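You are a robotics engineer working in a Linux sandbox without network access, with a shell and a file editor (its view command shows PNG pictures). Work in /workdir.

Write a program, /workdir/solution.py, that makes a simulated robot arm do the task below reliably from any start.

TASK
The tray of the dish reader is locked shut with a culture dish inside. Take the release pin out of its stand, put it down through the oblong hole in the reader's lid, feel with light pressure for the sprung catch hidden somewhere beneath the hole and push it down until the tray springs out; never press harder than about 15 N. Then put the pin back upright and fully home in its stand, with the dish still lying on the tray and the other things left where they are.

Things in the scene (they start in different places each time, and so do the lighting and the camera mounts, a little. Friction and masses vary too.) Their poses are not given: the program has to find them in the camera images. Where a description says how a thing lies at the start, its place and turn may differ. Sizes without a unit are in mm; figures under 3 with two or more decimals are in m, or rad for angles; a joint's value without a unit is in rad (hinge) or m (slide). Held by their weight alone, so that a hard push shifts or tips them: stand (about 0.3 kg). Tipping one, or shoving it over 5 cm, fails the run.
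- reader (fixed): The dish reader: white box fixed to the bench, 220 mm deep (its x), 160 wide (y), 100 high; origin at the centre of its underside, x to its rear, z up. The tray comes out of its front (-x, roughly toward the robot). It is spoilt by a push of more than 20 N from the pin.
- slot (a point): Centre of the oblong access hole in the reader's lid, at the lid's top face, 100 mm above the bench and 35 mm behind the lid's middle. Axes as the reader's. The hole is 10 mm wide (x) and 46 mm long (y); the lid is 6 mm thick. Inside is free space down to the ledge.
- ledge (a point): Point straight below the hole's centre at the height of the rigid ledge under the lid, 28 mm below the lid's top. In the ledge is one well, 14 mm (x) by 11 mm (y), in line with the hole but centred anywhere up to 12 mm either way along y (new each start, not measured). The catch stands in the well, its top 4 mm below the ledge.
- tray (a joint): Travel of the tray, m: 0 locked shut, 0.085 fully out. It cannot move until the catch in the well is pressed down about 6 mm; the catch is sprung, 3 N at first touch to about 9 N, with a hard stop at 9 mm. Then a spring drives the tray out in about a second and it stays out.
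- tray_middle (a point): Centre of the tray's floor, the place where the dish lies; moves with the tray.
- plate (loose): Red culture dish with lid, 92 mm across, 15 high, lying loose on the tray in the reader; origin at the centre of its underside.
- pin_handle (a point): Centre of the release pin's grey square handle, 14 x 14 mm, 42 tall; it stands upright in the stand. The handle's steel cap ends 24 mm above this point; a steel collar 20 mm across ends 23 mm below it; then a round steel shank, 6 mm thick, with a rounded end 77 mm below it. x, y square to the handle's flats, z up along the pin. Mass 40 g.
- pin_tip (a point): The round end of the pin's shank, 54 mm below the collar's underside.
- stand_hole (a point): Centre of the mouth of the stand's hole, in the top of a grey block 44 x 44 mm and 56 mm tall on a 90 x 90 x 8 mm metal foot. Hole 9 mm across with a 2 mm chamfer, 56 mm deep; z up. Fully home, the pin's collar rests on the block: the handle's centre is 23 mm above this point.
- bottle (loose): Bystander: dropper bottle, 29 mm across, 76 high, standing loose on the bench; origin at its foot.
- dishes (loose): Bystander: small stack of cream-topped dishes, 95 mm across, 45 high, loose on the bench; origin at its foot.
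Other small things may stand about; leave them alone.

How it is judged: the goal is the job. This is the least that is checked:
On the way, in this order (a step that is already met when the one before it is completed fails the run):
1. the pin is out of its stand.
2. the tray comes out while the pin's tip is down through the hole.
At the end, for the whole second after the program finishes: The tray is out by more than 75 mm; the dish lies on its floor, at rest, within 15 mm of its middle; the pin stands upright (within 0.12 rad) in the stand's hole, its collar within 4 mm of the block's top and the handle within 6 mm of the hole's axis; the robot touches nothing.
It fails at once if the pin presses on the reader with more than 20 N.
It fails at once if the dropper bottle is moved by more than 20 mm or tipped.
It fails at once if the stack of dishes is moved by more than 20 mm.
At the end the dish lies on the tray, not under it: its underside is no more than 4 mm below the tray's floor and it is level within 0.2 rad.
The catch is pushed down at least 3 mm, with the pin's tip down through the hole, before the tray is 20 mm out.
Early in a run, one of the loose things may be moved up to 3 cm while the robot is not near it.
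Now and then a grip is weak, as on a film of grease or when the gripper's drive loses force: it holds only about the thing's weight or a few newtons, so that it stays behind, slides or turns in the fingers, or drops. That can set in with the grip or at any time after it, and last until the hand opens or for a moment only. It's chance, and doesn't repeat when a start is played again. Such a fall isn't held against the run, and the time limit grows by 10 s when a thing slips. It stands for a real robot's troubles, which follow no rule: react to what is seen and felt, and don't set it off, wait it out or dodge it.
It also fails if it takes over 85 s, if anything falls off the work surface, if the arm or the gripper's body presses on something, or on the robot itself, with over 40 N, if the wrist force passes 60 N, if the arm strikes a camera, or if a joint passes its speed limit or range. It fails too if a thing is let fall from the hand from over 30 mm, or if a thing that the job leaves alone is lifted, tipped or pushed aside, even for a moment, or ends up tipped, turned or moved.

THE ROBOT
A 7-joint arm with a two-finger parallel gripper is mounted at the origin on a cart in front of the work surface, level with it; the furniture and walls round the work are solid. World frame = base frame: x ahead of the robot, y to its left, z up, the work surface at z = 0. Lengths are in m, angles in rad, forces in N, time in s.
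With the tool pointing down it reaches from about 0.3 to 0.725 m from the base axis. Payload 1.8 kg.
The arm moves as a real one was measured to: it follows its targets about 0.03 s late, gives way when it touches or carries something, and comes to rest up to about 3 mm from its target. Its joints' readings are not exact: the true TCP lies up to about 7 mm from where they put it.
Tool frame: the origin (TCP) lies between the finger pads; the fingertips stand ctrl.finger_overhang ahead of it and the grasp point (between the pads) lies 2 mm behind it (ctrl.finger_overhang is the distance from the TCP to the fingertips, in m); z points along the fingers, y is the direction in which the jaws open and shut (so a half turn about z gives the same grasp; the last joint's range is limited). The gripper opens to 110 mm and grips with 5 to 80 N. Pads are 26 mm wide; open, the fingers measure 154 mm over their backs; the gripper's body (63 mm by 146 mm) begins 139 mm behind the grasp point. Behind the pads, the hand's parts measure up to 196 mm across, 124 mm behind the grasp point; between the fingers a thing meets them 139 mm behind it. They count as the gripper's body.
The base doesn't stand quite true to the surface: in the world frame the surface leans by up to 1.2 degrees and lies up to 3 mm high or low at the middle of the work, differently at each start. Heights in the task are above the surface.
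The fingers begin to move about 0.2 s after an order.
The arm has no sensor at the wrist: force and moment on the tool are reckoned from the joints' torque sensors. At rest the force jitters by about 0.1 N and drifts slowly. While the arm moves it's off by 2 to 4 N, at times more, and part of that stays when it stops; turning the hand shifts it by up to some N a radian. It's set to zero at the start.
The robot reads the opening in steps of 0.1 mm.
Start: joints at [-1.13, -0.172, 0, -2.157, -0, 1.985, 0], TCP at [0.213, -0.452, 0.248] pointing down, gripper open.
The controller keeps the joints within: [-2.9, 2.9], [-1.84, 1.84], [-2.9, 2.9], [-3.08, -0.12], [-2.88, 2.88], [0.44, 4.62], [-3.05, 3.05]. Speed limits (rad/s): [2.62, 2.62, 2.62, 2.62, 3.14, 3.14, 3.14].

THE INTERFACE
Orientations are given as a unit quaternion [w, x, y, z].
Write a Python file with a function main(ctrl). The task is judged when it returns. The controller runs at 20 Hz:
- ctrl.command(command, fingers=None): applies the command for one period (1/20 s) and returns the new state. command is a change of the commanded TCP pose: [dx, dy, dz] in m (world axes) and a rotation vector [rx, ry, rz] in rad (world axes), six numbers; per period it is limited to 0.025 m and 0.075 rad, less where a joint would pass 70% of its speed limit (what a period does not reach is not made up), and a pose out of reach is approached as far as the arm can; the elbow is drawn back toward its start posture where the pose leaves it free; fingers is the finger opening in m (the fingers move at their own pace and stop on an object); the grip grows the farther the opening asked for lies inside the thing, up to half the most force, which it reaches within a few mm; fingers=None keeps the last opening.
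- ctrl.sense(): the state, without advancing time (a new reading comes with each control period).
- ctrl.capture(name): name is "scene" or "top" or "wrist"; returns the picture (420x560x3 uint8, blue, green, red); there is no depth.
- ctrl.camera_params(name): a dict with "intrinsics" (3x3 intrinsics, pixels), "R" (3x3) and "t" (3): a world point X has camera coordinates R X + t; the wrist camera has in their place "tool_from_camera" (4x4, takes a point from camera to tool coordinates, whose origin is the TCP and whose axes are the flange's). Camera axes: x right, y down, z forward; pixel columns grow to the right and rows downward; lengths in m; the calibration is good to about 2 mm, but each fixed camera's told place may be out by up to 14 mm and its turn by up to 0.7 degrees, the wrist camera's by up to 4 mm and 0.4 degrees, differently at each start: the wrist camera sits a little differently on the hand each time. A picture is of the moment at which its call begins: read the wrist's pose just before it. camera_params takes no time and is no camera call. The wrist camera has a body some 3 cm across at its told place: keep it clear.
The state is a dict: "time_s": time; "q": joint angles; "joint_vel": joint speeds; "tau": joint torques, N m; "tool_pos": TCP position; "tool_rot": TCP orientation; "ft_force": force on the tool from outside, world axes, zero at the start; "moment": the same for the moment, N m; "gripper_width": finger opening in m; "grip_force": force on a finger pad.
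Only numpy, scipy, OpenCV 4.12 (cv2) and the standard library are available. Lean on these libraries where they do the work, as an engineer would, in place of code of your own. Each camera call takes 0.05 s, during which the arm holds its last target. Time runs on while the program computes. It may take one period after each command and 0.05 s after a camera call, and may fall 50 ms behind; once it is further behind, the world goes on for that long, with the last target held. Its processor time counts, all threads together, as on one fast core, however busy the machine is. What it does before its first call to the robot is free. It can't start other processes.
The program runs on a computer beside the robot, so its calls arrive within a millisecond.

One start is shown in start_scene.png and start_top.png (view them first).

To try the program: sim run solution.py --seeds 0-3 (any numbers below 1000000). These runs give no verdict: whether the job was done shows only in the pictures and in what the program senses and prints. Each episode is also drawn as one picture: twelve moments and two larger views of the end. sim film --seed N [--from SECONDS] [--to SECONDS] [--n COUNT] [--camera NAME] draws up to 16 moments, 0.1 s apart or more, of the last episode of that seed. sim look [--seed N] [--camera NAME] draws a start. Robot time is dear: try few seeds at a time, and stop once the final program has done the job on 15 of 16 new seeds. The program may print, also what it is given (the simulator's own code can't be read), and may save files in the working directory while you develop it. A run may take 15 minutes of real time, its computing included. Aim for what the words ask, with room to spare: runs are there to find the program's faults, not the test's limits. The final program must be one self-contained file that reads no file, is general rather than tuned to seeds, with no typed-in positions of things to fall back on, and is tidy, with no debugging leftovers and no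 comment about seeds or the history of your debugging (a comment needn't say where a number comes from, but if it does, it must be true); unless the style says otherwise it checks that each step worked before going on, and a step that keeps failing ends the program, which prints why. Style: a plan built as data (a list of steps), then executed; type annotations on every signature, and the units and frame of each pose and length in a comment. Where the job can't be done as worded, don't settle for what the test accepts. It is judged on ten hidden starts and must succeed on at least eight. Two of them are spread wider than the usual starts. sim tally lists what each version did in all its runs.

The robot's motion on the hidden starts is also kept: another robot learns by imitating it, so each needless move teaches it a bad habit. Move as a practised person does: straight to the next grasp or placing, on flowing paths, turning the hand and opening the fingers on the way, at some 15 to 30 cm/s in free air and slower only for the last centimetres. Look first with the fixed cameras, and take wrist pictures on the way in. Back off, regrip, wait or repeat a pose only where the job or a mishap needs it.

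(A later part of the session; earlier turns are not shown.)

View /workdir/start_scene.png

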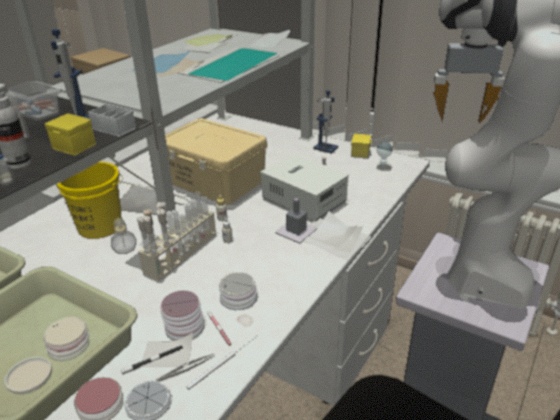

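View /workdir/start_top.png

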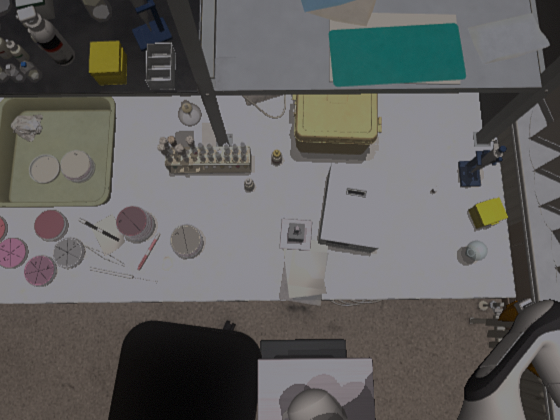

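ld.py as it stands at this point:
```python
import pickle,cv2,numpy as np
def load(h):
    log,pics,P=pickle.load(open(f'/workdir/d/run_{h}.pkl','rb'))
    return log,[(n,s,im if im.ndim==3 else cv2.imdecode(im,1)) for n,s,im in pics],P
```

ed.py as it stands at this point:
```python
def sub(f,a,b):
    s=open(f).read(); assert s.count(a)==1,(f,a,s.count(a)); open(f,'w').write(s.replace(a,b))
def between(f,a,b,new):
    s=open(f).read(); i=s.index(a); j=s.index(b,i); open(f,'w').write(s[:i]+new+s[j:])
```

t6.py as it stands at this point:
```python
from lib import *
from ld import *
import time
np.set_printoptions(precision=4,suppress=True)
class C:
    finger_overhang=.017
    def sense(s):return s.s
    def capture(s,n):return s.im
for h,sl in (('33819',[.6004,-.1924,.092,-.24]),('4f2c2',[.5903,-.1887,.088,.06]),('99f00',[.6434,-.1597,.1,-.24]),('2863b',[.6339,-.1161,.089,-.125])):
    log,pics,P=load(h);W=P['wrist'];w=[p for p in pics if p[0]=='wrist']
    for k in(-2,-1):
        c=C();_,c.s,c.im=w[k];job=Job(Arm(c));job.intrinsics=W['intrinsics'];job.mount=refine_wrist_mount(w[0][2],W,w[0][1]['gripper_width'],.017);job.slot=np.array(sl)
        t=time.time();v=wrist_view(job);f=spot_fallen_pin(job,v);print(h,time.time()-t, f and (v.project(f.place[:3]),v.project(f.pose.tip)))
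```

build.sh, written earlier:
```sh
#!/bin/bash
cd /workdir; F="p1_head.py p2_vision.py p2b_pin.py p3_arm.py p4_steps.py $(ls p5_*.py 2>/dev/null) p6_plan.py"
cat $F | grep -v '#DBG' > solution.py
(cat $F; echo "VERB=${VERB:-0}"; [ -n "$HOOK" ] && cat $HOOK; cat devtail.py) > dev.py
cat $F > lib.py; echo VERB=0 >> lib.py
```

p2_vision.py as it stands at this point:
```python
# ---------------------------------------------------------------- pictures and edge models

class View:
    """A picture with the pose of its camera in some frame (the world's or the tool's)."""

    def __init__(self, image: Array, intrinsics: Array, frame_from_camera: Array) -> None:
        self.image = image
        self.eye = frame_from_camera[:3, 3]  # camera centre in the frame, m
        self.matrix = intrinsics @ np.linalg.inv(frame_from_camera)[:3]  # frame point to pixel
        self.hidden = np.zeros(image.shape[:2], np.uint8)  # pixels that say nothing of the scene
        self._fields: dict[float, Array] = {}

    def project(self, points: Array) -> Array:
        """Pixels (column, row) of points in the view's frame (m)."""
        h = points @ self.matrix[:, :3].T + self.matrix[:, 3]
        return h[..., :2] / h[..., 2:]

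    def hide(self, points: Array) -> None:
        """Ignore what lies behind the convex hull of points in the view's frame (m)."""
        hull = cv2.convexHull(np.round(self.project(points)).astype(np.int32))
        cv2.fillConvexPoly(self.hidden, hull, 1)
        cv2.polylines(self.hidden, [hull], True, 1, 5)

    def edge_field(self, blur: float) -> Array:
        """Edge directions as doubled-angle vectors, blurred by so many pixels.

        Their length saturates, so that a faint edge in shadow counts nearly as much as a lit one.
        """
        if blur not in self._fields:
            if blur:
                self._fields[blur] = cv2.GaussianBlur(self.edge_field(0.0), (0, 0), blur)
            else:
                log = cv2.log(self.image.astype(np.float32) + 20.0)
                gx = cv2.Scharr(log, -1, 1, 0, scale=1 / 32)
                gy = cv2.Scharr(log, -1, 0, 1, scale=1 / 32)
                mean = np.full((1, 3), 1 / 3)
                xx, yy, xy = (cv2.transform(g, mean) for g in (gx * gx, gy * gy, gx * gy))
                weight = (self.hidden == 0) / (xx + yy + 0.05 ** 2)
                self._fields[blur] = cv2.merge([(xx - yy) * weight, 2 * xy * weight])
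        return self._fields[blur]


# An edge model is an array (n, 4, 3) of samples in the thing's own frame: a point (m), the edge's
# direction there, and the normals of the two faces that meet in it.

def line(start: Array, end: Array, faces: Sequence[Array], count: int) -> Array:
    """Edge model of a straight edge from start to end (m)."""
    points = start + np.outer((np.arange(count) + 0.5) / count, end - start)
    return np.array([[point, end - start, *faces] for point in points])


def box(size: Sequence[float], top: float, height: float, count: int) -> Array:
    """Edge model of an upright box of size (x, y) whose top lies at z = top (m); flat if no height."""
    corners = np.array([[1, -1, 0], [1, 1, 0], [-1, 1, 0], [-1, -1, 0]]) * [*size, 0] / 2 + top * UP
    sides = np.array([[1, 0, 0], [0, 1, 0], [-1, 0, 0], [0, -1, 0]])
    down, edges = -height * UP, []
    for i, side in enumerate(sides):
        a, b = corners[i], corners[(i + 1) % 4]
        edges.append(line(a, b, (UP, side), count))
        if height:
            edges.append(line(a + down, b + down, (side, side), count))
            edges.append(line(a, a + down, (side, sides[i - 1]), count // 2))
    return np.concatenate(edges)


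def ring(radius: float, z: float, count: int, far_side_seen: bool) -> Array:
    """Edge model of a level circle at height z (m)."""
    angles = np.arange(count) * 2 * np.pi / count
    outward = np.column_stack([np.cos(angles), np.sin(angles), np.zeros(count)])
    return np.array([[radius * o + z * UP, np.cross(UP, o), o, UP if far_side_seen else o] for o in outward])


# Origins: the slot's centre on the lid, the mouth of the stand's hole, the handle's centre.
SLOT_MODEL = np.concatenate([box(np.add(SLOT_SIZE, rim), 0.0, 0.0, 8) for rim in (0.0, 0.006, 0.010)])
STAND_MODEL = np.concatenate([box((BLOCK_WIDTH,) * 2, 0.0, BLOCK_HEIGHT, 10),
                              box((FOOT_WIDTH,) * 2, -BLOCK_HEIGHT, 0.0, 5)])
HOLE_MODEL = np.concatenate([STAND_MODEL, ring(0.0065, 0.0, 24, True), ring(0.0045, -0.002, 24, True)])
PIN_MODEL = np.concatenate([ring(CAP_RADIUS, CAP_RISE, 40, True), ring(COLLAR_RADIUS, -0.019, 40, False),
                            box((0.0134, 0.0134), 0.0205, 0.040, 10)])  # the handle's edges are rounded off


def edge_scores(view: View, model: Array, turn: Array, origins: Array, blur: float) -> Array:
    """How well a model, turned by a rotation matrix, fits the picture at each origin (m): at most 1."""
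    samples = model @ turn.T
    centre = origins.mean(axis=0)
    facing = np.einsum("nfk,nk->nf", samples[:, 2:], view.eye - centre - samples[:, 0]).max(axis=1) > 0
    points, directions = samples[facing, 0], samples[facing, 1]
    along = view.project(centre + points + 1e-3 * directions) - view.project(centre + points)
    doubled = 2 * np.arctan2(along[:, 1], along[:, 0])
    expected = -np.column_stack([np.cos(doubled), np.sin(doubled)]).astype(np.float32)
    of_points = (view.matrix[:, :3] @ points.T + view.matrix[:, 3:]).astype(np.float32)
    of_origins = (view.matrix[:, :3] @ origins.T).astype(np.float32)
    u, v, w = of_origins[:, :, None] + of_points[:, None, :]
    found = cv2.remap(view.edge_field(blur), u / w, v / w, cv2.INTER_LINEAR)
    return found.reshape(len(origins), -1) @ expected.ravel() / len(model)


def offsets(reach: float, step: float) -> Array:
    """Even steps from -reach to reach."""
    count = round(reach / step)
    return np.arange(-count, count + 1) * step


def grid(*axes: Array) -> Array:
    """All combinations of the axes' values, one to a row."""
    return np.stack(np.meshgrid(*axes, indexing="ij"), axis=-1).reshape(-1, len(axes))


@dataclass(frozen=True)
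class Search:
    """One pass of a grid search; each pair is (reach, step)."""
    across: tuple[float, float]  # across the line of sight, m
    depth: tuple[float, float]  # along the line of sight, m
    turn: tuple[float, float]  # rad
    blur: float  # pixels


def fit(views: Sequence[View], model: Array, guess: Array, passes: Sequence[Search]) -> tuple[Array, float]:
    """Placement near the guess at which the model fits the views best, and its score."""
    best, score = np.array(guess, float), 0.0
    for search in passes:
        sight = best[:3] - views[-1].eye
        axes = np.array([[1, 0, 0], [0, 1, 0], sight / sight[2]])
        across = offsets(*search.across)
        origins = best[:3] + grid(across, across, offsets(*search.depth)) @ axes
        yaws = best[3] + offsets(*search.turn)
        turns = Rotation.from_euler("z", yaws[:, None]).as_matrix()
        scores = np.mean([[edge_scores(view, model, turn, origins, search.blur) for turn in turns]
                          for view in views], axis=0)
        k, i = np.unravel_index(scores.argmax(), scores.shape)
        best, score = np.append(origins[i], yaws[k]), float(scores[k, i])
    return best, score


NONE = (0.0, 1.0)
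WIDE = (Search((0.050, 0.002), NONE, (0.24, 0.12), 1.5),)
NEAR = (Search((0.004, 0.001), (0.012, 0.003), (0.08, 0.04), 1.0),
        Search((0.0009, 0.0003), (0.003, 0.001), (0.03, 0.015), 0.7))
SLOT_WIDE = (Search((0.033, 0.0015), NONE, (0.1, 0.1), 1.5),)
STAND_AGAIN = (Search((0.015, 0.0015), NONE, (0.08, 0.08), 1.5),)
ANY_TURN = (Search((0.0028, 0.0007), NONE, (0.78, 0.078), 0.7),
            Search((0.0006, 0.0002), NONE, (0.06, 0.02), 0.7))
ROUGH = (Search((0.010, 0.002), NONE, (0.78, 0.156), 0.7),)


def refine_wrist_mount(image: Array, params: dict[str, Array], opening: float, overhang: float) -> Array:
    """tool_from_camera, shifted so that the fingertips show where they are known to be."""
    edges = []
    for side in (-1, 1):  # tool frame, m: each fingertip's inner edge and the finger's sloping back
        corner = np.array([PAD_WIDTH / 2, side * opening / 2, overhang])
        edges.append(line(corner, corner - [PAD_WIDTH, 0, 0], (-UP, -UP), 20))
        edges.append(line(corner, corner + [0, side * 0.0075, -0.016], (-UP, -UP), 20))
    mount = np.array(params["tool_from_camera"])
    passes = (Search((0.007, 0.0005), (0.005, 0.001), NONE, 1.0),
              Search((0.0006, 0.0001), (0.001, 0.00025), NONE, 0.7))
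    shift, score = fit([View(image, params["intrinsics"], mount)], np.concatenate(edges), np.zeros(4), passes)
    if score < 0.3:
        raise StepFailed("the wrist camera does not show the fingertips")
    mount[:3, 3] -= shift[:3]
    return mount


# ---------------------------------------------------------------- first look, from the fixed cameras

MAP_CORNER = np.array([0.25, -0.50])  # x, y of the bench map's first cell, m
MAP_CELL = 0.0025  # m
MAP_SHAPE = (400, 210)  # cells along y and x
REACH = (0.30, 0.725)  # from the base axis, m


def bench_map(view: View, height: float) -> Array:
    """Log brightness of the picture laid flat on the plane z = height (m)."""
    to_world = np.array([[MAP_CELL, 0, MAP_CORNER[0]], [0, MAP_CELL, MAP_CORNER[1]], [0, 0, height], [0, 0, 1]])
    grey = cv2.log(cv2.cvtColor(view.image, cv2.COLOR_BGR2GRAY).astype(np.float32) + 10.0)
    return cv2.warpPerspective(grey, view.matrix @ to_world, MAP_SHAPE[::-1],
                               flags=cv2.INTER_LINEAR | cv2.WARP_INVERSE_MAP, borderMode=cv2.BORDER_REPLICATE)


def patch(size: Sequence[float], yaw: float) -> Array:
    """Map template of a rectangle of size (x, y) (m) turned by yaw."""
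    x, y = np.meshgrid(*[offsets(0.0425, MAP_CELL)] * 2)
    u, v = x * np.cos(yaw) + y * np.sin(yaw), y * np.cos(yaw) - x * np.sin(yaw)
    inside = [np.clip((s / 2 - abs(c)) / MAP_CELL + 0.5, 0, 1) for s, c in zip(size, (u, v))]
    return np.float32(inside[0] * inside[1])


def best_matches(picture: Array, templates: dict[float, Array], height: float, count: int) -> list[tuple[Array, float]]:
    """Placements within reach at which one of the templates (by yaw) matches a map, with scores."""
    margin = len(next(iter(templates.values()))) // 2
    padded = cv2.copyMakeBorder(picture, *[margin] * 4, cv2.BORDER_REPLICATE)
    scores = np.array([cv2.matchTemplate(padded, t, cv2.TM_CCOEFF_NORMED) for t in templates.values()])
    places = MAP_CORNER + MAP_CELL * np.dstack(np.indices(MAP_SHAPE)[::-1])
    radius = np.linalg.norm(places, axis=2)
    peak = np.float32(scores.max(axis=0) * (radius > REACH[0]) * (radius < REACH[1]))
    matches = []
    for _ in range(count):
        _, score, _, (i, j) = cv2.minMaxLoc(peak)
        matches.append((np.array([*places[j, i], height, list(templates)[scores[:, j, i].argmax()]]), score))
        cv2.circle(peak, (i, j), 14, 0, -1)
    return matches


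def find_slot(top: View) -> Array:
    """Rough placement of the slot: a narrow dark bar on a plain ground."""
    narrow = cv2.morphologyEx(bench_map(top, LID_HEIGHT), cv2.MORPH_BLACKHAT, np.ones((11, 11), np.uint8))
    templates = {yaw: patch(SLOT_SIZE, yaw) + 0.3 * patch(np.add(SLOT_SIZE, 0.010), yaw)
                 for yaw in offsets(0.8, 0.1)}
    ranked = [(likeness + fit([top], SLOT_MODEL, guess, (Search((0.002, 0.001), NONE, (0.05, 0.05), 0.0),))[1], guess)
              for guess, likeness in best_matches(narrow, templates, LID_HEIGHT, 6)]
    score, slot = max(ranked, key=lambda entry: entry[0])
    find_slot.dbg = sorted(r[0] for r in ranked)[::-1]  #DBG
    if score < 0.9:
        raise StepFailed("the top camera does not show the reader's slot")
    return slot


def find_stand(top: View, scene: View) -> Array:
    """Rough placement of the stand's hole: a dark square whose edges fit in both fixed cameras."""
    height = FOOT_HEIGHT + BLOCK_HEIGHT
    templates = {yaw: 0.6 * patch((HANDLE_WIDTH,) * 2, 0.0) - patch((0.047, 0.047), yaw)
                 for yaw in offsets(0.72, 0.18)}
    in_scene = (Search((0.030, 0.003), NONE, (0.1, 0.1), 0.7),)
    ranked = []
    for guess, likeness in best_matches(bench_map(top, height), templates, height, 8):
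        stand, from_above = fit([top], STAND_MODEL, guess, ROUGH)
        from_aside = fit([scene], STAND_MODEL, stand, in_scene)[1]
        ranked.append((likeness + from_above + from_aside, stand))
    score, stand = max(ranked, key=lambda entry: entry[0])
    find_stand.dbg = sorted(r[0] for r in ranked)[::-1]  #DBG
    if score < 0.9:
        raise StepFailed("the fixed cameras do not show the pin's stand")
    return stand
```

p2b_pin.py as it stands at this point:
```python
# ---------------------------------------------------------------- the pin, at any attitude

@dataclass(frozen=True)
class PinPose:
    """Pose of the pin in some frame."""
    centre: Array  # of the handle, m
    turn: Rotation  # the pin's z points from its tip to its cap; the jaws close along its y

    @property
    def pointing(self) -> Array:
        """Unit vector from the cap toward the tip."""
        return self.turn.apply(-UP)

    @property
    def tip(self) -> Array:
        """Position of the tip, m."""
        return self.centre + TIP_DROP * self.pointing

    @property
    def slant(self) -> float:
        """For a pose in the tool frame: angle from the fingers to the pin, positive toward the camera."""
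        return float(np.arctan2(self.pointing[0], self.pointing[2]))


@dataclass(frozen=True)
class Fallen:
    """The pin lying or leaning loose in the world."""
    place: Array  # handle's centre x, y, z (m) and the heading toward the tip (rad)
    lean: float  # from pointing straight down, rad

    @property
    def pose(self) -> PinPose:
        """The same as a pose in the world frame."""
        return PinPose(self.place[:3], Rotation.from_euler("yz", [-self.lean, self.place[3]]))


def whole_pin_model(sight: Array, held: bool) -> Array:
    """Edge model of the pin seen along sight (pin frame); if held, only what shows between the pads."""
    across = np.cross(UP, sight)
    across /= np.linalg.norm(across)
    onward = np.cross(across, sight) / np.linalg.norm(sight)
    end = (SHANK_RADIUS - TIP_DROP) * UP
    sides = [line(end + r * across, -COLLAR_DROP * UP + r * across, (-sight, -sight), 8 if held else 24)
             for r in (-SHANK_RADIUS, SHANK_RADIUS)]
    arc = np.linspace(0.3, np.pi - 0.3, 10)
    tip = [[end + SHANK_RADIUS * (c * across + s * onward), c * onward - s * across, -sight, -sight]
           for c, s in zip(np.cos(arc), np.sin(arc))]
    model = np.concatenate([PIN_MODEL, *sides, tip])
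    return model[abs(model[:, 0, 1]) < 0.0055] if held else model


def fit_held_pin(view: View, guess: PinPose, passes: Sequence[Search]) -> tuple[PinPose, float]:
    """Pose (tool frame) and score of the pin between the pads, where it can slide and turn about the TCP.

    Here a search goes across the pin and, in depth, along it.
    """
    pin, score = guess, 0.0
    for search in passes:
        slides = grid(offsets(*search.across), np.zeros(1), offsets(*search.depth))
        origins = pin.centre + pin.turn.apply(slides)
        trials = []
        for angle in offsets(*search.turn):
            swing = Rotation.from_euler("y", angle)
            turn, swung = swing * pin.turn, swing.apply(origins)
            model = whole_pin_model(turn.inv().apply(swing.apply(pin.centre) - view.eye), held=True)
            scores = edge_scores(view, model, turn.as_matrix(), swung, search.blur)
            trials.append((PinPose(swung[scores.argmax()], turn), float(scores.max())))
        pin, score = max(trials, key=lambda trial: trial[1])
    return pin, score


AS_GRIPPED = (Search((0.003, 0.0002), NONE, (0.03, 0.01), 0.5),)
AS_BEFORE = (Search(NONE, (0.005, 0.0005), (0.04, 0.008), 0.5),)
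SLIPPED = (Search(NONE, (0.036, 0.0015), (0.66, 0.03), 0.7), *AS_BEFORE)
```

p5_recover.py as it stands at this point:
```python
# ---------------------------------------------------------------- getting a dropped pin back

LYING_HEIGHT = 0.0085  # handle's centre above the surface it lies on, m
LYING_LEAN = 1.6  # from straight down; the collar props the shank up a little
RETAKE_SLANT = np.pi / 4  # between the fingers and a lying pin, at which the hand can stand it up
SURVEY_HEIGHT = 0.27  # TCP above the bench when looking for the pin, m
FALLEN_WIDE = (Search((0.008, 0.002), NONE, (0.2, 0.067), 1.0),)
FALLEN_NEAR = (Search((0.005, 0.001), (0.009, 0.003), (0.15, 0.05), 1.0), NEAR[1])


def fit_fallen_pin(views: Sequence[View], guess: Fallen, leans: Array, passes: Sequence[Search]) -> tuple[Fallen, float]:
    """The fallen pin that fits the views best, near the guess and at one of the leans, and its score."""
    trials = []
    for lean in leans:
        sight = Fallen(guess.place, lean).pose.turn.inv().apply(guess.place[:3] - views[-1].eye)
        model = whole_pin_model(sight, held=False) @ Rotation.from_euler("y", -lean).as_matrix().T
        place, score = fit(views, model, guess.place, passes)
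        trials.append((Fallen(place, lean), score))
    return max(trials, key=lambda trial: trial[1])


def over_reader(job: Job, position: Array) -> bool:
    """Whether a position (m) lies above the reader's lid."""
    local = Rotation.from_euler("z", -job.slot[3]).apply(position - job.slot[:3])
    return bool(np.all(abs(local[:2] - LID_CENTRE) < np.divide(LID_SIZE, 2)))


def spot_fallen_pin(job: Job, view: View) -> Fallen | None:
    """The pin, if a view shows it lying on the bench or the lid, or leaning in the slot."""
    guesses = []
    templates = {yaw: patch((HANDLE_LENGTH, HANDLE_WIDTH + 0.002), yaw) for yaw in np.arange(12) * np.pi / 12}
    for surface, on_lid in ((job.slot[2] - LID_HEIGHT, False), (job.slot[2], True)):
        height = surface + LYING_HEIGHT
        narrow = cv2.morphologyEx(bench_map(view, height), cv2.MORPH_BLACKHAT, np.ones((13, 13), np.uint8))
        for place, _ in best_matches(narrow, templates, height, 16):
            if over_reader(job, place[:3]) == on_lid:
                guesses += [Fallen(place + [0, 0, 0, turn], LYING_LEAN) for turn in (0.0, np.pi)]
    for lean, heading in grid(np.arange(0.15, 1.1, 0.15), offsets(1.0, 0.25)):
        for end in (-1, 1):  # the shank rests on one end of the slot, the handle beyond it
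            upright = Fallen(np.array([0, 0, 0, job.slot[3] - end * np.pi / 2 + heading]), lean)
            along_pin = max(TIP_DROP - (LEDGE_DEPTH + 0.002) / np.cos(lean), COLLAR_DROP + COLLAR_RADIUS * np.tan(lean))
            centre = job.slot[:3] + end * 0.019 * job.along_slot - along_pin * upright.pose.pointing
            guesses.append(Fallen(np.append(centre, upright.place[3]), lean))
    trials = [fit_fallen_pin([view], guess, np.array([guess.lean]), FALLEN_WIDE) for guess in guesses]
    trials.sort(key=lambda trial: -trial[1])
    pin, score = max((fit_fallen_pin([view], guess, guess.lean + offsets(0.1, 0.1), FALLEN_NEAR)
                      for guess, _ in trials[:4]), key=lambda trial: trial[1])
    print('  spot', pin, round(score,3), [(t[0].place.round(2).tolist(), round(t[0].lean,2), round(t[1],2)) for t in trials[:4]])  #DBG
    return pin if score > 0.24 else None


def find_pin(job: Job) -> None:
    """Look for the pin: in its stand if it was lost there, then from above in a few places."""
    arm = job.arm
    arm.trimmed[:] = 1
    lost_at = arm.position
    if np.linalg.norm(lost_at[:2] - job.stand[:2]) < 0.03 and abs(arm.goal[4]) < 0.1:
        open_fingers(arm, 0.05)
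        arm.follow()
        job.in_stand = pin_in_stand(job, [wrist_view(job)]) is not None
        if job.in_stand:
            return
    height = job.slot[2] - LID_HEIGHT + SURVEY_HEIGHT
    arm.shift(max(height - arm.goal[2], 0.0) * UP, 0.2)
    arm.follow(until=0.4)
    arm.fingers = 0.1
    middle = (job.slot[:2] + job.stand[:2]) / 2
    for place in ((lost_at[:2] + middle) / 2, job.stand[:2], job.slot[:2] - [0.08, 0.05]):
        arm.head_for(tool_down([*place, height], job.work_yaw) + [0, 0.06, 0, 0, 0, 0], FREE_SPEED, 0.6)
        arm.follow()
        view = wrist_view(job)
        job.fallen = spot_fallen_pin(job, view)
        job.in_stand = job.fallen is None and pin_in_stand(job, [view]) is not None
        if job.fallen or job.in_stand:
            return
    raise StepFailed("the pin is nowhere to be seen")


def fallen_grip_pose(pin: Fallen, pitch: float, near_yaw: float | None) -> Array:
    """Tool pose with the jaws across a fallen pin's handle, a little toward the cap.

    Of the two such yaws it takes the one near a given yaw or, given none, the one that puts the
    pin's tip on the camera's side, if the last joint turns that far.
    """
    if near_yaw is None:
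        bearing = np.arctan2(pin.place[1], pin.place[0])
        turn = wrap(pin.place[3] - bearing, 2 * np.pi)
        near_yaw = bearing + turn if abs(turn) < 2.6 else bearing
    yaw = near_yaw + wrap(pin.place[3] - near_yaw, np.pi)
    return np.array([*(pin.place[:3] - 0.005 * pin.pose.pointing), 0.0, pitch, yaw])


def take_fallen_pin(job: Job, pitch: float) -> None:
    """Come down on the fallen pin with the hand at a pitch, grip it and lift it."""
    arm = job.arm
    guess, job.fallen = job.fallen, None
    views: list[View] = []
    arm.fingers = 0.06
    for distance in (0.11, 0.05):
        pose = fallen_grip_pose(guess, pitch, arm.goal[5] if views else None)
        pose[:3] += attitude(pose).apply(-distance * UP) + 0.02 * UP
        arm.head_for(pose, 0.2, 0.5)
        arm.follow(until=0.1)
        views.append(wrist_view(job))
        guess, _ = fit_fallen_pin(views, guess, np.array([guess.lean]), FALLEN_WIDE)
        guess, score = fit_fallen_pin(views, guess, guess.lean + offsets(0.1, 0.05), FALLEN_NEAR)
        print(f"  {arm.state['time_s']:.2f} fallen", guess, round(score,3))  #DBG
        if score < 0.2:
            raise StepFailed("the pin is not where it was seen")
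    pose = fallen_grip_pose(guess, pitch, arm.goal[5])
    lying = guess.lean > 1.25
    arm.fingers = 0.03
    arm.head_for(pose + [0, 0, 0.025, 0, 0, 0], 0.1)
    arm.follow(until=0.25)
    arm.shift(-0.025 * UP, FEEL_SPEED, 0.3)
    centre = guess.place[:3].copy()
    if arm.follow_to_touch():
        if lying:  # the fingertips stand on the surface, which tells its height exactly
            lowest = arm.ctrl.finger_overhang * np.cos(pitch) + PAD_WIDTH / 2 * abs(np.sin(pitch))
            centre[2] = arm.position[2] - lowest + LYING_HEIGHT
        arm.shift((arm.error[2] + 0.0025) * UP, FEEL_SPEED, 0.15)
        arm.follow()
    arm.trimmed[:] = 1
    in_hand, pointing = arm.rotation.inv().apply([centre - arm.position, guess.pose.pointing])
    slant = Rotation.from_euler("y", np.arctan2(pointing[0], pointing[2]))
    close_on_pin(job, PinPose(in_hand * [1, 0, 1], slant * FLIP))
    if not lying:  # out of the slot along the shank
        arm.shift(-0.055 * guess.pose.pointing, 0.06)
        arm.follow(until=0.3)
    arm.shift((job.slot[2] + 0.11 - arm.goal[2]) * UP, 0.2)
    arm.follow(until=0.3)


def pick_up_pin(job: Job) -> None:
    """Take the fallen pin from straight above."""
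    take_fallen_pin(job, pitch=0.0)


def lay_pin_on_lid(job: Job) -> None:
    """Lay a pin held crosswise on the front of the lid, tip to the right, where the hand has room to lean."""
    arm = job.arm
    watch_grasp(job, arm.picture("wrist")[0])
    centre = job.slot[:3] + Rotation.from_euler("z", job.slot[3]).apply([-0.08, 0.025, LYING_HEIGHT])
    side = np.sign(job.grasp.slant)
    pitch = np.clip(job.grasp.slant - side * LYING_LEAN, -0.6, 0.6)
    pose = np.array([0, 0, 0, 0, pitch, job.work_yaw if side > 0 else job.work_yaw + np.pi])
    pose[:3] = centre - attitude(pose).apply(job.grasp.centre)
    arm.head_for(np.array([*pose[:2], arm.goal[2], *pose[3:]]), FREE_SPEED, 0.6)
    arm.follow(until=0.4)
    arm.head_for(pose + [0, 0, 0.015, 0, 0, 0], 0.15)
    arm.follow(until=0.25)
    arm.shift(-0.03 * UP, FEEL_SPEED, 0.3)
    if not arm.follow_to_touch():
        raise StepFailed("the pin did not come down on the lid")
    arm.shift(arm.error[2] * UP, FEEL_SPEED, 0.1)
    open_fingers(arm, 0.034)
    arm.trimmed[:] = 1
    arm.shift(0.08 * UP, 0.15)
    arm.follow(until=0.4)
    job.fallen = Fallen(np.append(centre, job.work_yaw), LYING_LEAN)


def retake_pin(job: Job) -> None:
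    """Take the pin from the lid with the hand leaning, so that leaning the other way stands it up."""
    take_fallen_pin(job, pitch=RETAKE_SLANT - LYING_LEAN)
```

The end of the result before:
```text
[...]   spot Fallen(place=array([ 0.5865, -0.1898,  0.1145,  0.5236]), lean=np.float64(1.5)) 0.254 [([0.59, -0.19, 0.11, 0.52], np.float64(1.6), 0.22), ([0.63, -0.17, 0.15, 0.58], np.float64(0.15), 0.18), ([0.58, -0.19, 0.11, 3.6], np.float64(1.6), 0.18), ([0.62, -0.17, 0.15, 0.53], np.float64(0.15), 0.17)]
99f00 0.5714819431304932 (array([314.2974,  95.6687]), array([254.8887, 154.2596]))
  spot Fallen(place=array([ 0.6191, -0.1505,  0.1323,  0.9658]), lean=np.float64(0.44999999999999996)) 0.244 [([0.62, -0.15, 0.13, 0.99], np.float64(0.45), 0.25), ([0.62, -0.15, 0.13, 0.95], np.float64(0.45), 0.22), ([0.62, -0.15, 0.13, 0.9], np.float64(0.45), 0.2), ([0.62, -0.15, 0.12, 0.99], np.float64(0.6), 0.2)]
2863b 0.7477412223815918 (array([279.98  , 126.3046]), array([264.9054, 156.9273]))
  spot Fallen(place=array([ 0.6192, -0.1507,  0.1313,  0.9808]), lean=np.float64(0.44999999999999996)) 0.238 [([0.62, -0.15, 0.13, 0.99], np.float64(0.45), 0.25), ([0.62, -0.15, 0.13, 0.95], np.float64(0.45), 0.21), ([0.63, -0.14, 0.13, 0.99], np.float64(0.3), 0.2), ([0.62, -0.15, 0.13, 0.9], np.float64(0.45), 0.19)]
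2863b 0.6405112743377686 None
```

```bash
cd /workdir; cat > t7.py <<'E'
from lib import *
from ld import *
class C:
    finger_overhang=.017
    def sense(s):return s.s
    def capture(s,n):return s.im
o=[]
for h,g,l in (('33819',[.605,.03,.0,2.0],1.6),('4f2c2',[.5948,.0744,.0085,.86],1.6),('99f00',[.5865,-.1898,.11,.52],1.6),('2863b',[.6191,-.1505,.1323,.9658],.45)):
    log,pics,P=load(h);W=P['wrist'];w=[p for p in pics if p[0]=='wrist']
    c=C();_,c.s,c.im=w[-1];job=Job(Arm(c));job.intrinsics=W['intrinsics'];job.mount=refine_wrist_mount(w[0][2],W,w[0][1]['gripper_width'],.017)
    v=wrist_view(job);f=Fallen(np.array(g),l)
    f,_=fit_fallen_pin([v],f,np.array([l]),(Search((.04,.002),NONE,(.4,.1),1.),) if h=='33819' else FALLEN_WIDE)
    f,sc=fit_fallen_pin([v],f,l+offsets(.1,.05),FALLEN_NEAR);print(f,sc)
    p=f.pose;u0=v.project((p.centre*2+p.tip)/3).round().astype(int)-55
    z=cv2.resize(cv2.convertScaleAbs(cv2.getRectSubPix(c.im,(111,111),tuple(map(float,u0+55))),alpha=1.4),None,fx=8,fy=8,interpolation=cv2.INTER_CUBIC)
    m=whole_pin_model(p.turn.inv().apply(p.centre-v.eye),False)@p.turn.as_matrix().T;n=len(m)
    m=m[np.einsum("nfk,nk->nf", m[:, 2:], v.eye-p.centre - m[:, 0]).max(axis=1) > 0];print(len(m),n)
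    for u in v.project(m[:,0]+p.centre): cv2.circle(z,tuple(((u-u0+.5)*8).astype(int)),2,(0,0,255),-1)
    o.append(z)
cv2.imwrite('m.png',np.vstack([np.hstack(o[:2]),np.hstack(o[2:])]))
E
python3 t7.py
```

View /workdir/m.png

```text
Fallen(place=array([0.65027068, 0.00344083, 0.003     , 1.765     ]), lean=np.float64(1.55)) 0.09948112815618515
193 238
Fallen(place=array([0.59479575, 0.06682281, 0.0205    , 0.912     ]), lean=np.float64(1.6)) 0.3030199408531189
193 238
Fallen(place=array([ 0.58642076, -0.18975105,  0.118     ,  0.52      ]), lean=np.float64(1.5)) 0.25695788860321045
126 238
Fallen(place=array([ 0.6194, -0.1508,  0.1323,  0.9808]), lean=np.float64(0.45)) 0.2372845560312271
177 238
```

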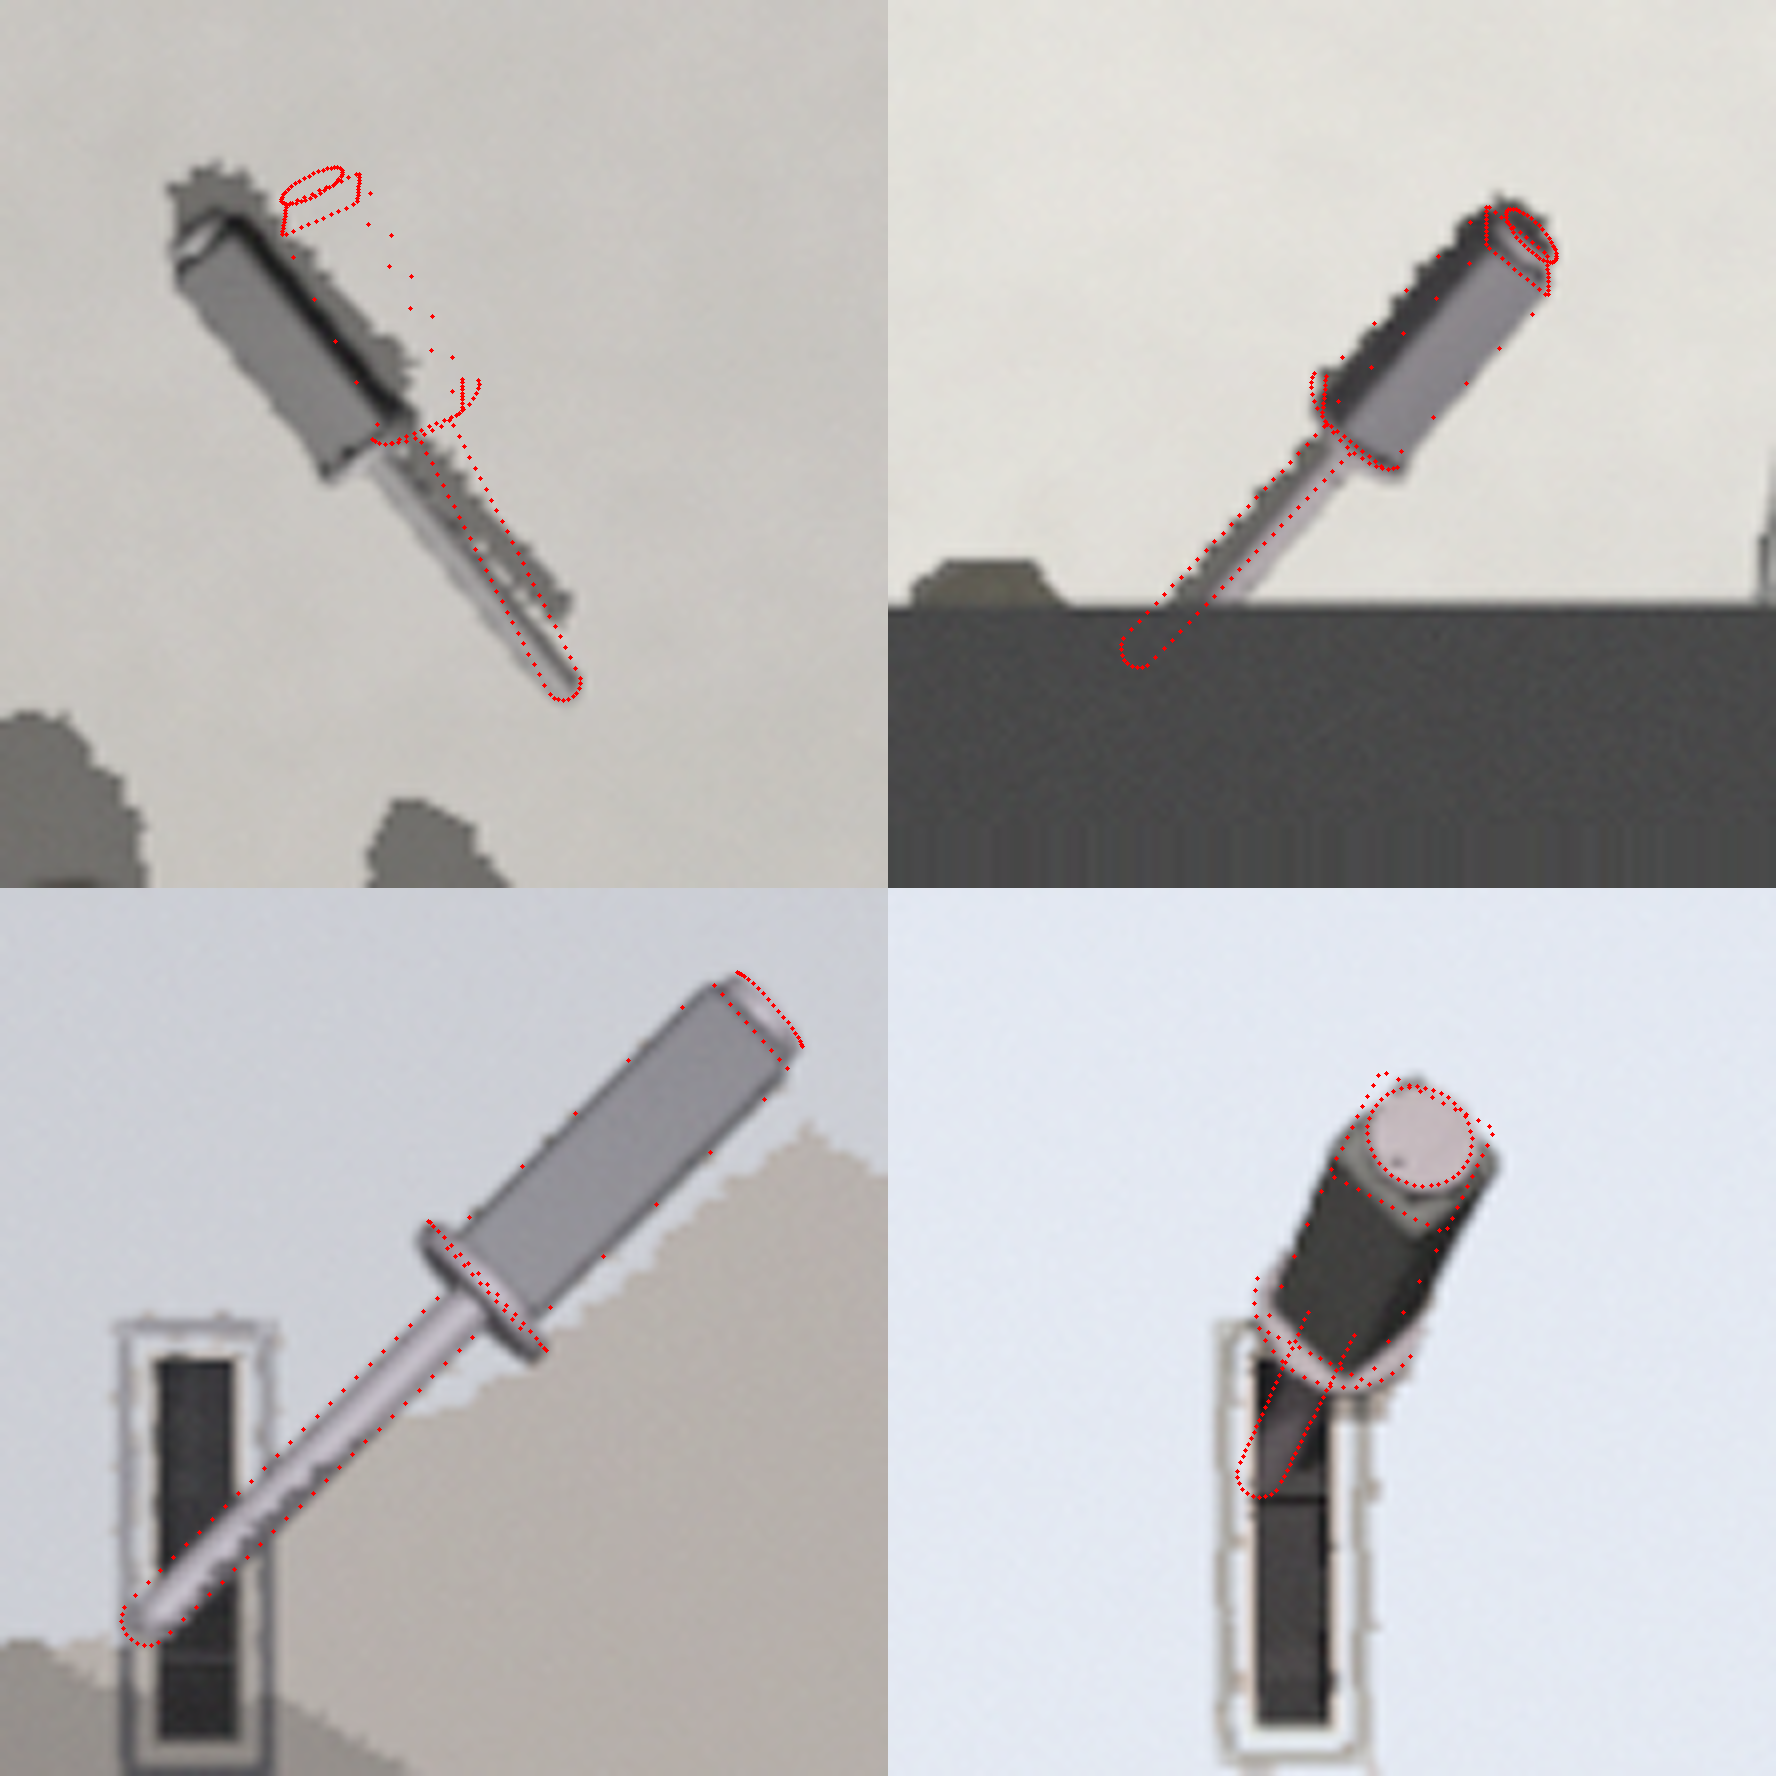

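```bash
cd /workdir; python3 - <<'E'
from ed import *
sub('p2_vision.py','[point, end - start, *faces]','[point, (end - start) / count, *faces]')
sub('p2_vision.py','''    return np.array([[radius * o + z * UP, np.cross(UP, o), o, UP if far_side_seen else o] for o in outward])''','''    onward = np.cross(UP, outward) * radius * 2 * np.pi / count
    return np.stack([radius * outward + z * UP, onward, outward, 0 * outward + UP if far_side_seen else outward], axis=1)''')
sub('p2_vision.py','''a point (m), the edge's
# direction there, and''','''a point (m), the stretch
# of edge it stands for (m), and''')
sub('p2_vision.py','1e-3 * directions','0.1 * directions')
between('p2b_pin.py','def whole_pin_model','def fit_held_pin','''def shank_outline(sight: Array, count: int) -> Array:
    """Edge model of the shank's two sides and round end as seen along sight (pin frame)."""
    across = np.cross(UP, sight)
    across /= np.linalg.norm(across)
    onward = np.cross(across, sight) / np.linalg.norm(sight)
    end = (SHANK_RADIUS - TIP_DROP) * UP
    sides = [line(end + r * across, -COLLAR_DROP * UP + r * across, (-sight, -sight), count)
             for r in (-SHANK_RADIUS, SHANK_RADIUS)]
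    arc = np.linspace(0.3, np.pi - 0.3, 10)
    tip = [[end + SHANK_RADIUS * (c * across + s * onward), 0.001 * (c * onward - s * across), -sight, -sight]
           for c, s in zip(np.cos(arc), np.sin(arc))]
    return np.concatenate([*sides, tip])


def held_pin_model(sight: Array) -> Array:
    """Edge model of what shows of the pin between the pads, seen along sight (pin frame)."""
    model = np.concatenate([PIN_MODEL, shank_outline(sight, 8)])
    return model[abs(model[:, 0, 1]) < 0.0055]


def loose_pin_model(sight: Array) -> Array:
    """Edge model of the whole pin seen along sight (pin frame), with a sample to every 2 mm of outline."""
    model = np.concatenate([FINE_PIN_MODEL, shank_outline(sight, 26)])
    model = model[(model[:, 2:] @ sight).min(axis=1) < 0]
    seen_length = np.linalg.norm(np.cross(model[:, 1], sight), axis=1) / np.linalg.norm(sight)
    return model[np.diff(np.cumsum(seen_length) // 0.002, prepend=0) > 0]


''')
sub('p2b_pin.py','whole_pin_model(turn.inv().apply(swing.apply(pin.centre) - view.eye), held=True)','held_pin_model(turn.inv().apply(swing.apply(pin.centre) - view.eye))')
between('p2_vision.py','PIN_MODEL = ','\n\ndef edge_scores','''PIN_RINGS = np.concatenate([ring(CAP_RADIUS, CAP_RISE, 40, True), ring(COLLAR_RADIUS, -0.019, 40, False)])
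HANDLE_BOX = ((0.0134, 0.0134), 0.0205, 0.040)  # a little under size, for its edges are rounded off
PIN_MODEL = np.concatenate([PIN_RINGS, box(*HANDLE_BOX, 10)])
FINE_PIN_MODEL = np.concatenate([PIN_RINGS, ring(COLLAR_RADIUS, -COLLAR_DROP, 40, False), box(*HANDLE_BOX, 40)])
''')
sub('p5_recover.py','whole_pin_model(sight, held=False)','loose_pin_model(sight)')
sub('p5_recover.py','def spot_fallen_pin','''def view_for_fallen_pin(job: Job) -> View:
    """A wrist view without the slot and the stand's block, whose edges could pass for the pin's."""
    view = wrist_view(job)
    for place, model in ((job.slot, SLOT_MODEL), (job.stand, box((BLOCK_WIDTH,) * 2, 0.0, BLOCK_HEIGHT, 10))):
        view.hide(place[:3] + Rotation.from_euler("z", place[3]).apply(model[:, 0] * [1.1, 1.1, 1.0]))
    return view


def spot_fallen_pin''')
sub('p5_recover.py','''        view = wrist_view(job)
        job.fallen = spot_fallen_pin(job, view)
        job.in_stand = job.fallen is None and pin_in_stand(job, [view]) is not None
        if job.fallen or job.in_stand:
            return
''','''        job.fallen = spot_fallen_pin(job, view_for_fallen_pin(job))
        if job.fallen:
            return
''')
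sub('p5_recover.py','views.append(wrist_view(job))','views.append(view_for_fallen_pin(job))')
s=open('t6.py').read().replace('v=wrist_view(job)','job.stand=np.array({"33819":[.5788,.2109,.064,-.065],"4f2c2":[.4877,.1182,.058,-.06],"99f00":[.4416,.1379,.066,-.065],"2863b":[.6085,.0623,.059,-.061]}[h]);v=view_for_fallen_pin(job)');open('t6.py','w').write(s)
E
./build.sh; python3 t6.py | sed 's/np.float64//g'
```

```text
  spot Fallen(place=array([ 0.6673,  0.0104, -0.0075,  1.9954]), lean=(1.7000000000000002)) 0.485 [([0.67, 0.01, 0.0, 1.96], (1.6), 0.42), ([0.67, 0.0, 0.0, 5.1], (1.6), 0.28), ([0.56, 0.18, 0.0, -0.2], (1.6), 0.25), ([0.6, 0.17, 0.0, 3.2], (1.6), 0.21)]
33819 0.6035556793212891 (array([251.8756, 296.2724]), array([286.8033, 340.9266]))
  spot Fallen(place=array([ 0.6677,  0.0115, -0.0095,  1.9954]), lean=(1.7000000000000002)) 0.471 [([0.67, 0.01, 0.0, 1.96], (1.6), 0.41), ([0.56, 0.18, 0.0, -0.2], (1.6), 0.27), ([0.67, 0.0, 0.0, 5.1], (1.6), 0.26), ([0.6, 0.17, 0.0, 3.2], (1.6), 0.2)]
33819 0.6282224655151367 (array([252.7128, 297.167 ]), array([287.56  , 341.7016]))
  spot Fallen(place=array([ 0.6205, -0.0251,  0.0065,  1.3348]), lean=(1.6)) 0.313 [([0.62, -0.02, -0.0, 1.37], (1.6), 0.22), ([0.3, -0.17, -0.0, 4.58], (1.6), 0.18), ([0.32, -0.17, -0.0, 1.51], (1.6), 0.17), ([0.62, -0.02, -0.0, 4.65], (1.6), 0.15)]
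4f2c2 0.5293197631835938 (array([246.4509, 285.8517]), array([229.7126, 338.8839]))
  spot Fallen(place=array([ 0.5935,  0.0822, -0.0065,  0.8982]), lean=(1.6)) 0.439 [([0.59, 0.08, -0.0, 0.91], (1.6), 0.4), ([0.62, 0.11, -0.0, 4.26], (1.6), 0.29), ([0.59, 0.08, -0.0, 4.12], (1.6), 0.22), ([0.3, -0.17, -0.0, 4.58], (1.6), 0.18)]
4f2c2 0.602635383605957 (array([262.7332, 357.216 ]), array([225.9351, 394.855 ]))
  spot Fallen(place=array([ 0.5839, -0.1911,  0.1025,  0.4866]), lean=(1.5)) 0.417 [([0.59, -0.19, 0.11, 0.46], (1.6), 0.34), ([0.58, -0.19, 0.11, 3.6], (1.6), 0.29), ([0.49, -0.02, 0.01, 4.52], (1.6), 0.18), ([0.34, 0.09, 0.01, -0.2], (1.6), 0.16)]
99f00 0.5649967193603516 (array([315.6863,  94.5205]), array([256.0835, 149.1235]))
  spot Fallen(place=array([ 0.5839, -0.1908,  0.1025,  0.4736]), lean=(1.5)) 0.414 [([0.59, -0.19, 0.11, 0.52], (1.6), 0.35), ([0.58, -0.19, 0.11, 3.6], (1.6), 0.29), ([0.49, -0.03, 0.01, 4.52], (1.6), 0.19), ([0.3, -0.15, 0.01, 4.78], (1.6), 0.16)]
99f00 0.5246615409851074 (array([315.5462,  95.3599]), array([255.1987, 149.3022]))
  spot Fallen(place=array([ 0.3182, -0.1408,  0.0095,  1.5358]), lean=(1.7000000000000002)) 0.287 [([0.31, -0.14, -0.0, 1.57], (1.6), 0.22), ([0.4, -0.06, -0.0, 4.51], (1.6), 0.2), ([0.62, -0.15, 0.13, 0.95], (0.3), 0.2), ([0.39, -0.14, -0.0, 1.5], (1.6), 0.19)]
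2863b 0.5516281127929688 (array([533.129 , 105.1877]), array([535.9261, 170.634 ]))
  spot Fallen(place=array([ 0.3134, -0.141 ,  0.0015,  1.5358]), lean=(1.7000000000000002)) 0.286 [([0.31, -0.14, -0.0, 1.57], (1.6), 0.23), ([0.39, -0.14, -0.0, 1.51], (1.6), 0.2), ([0.4, -0.08, -0.0, 4.51], (1.6), 0.19), ([0.4, -0.03, -0.0, 4.71], (1.6), 0.19)]
2863b 0.7542836666107178 (array([533.7669, 105.6376]), array([536.594 , 170.1056]))
```

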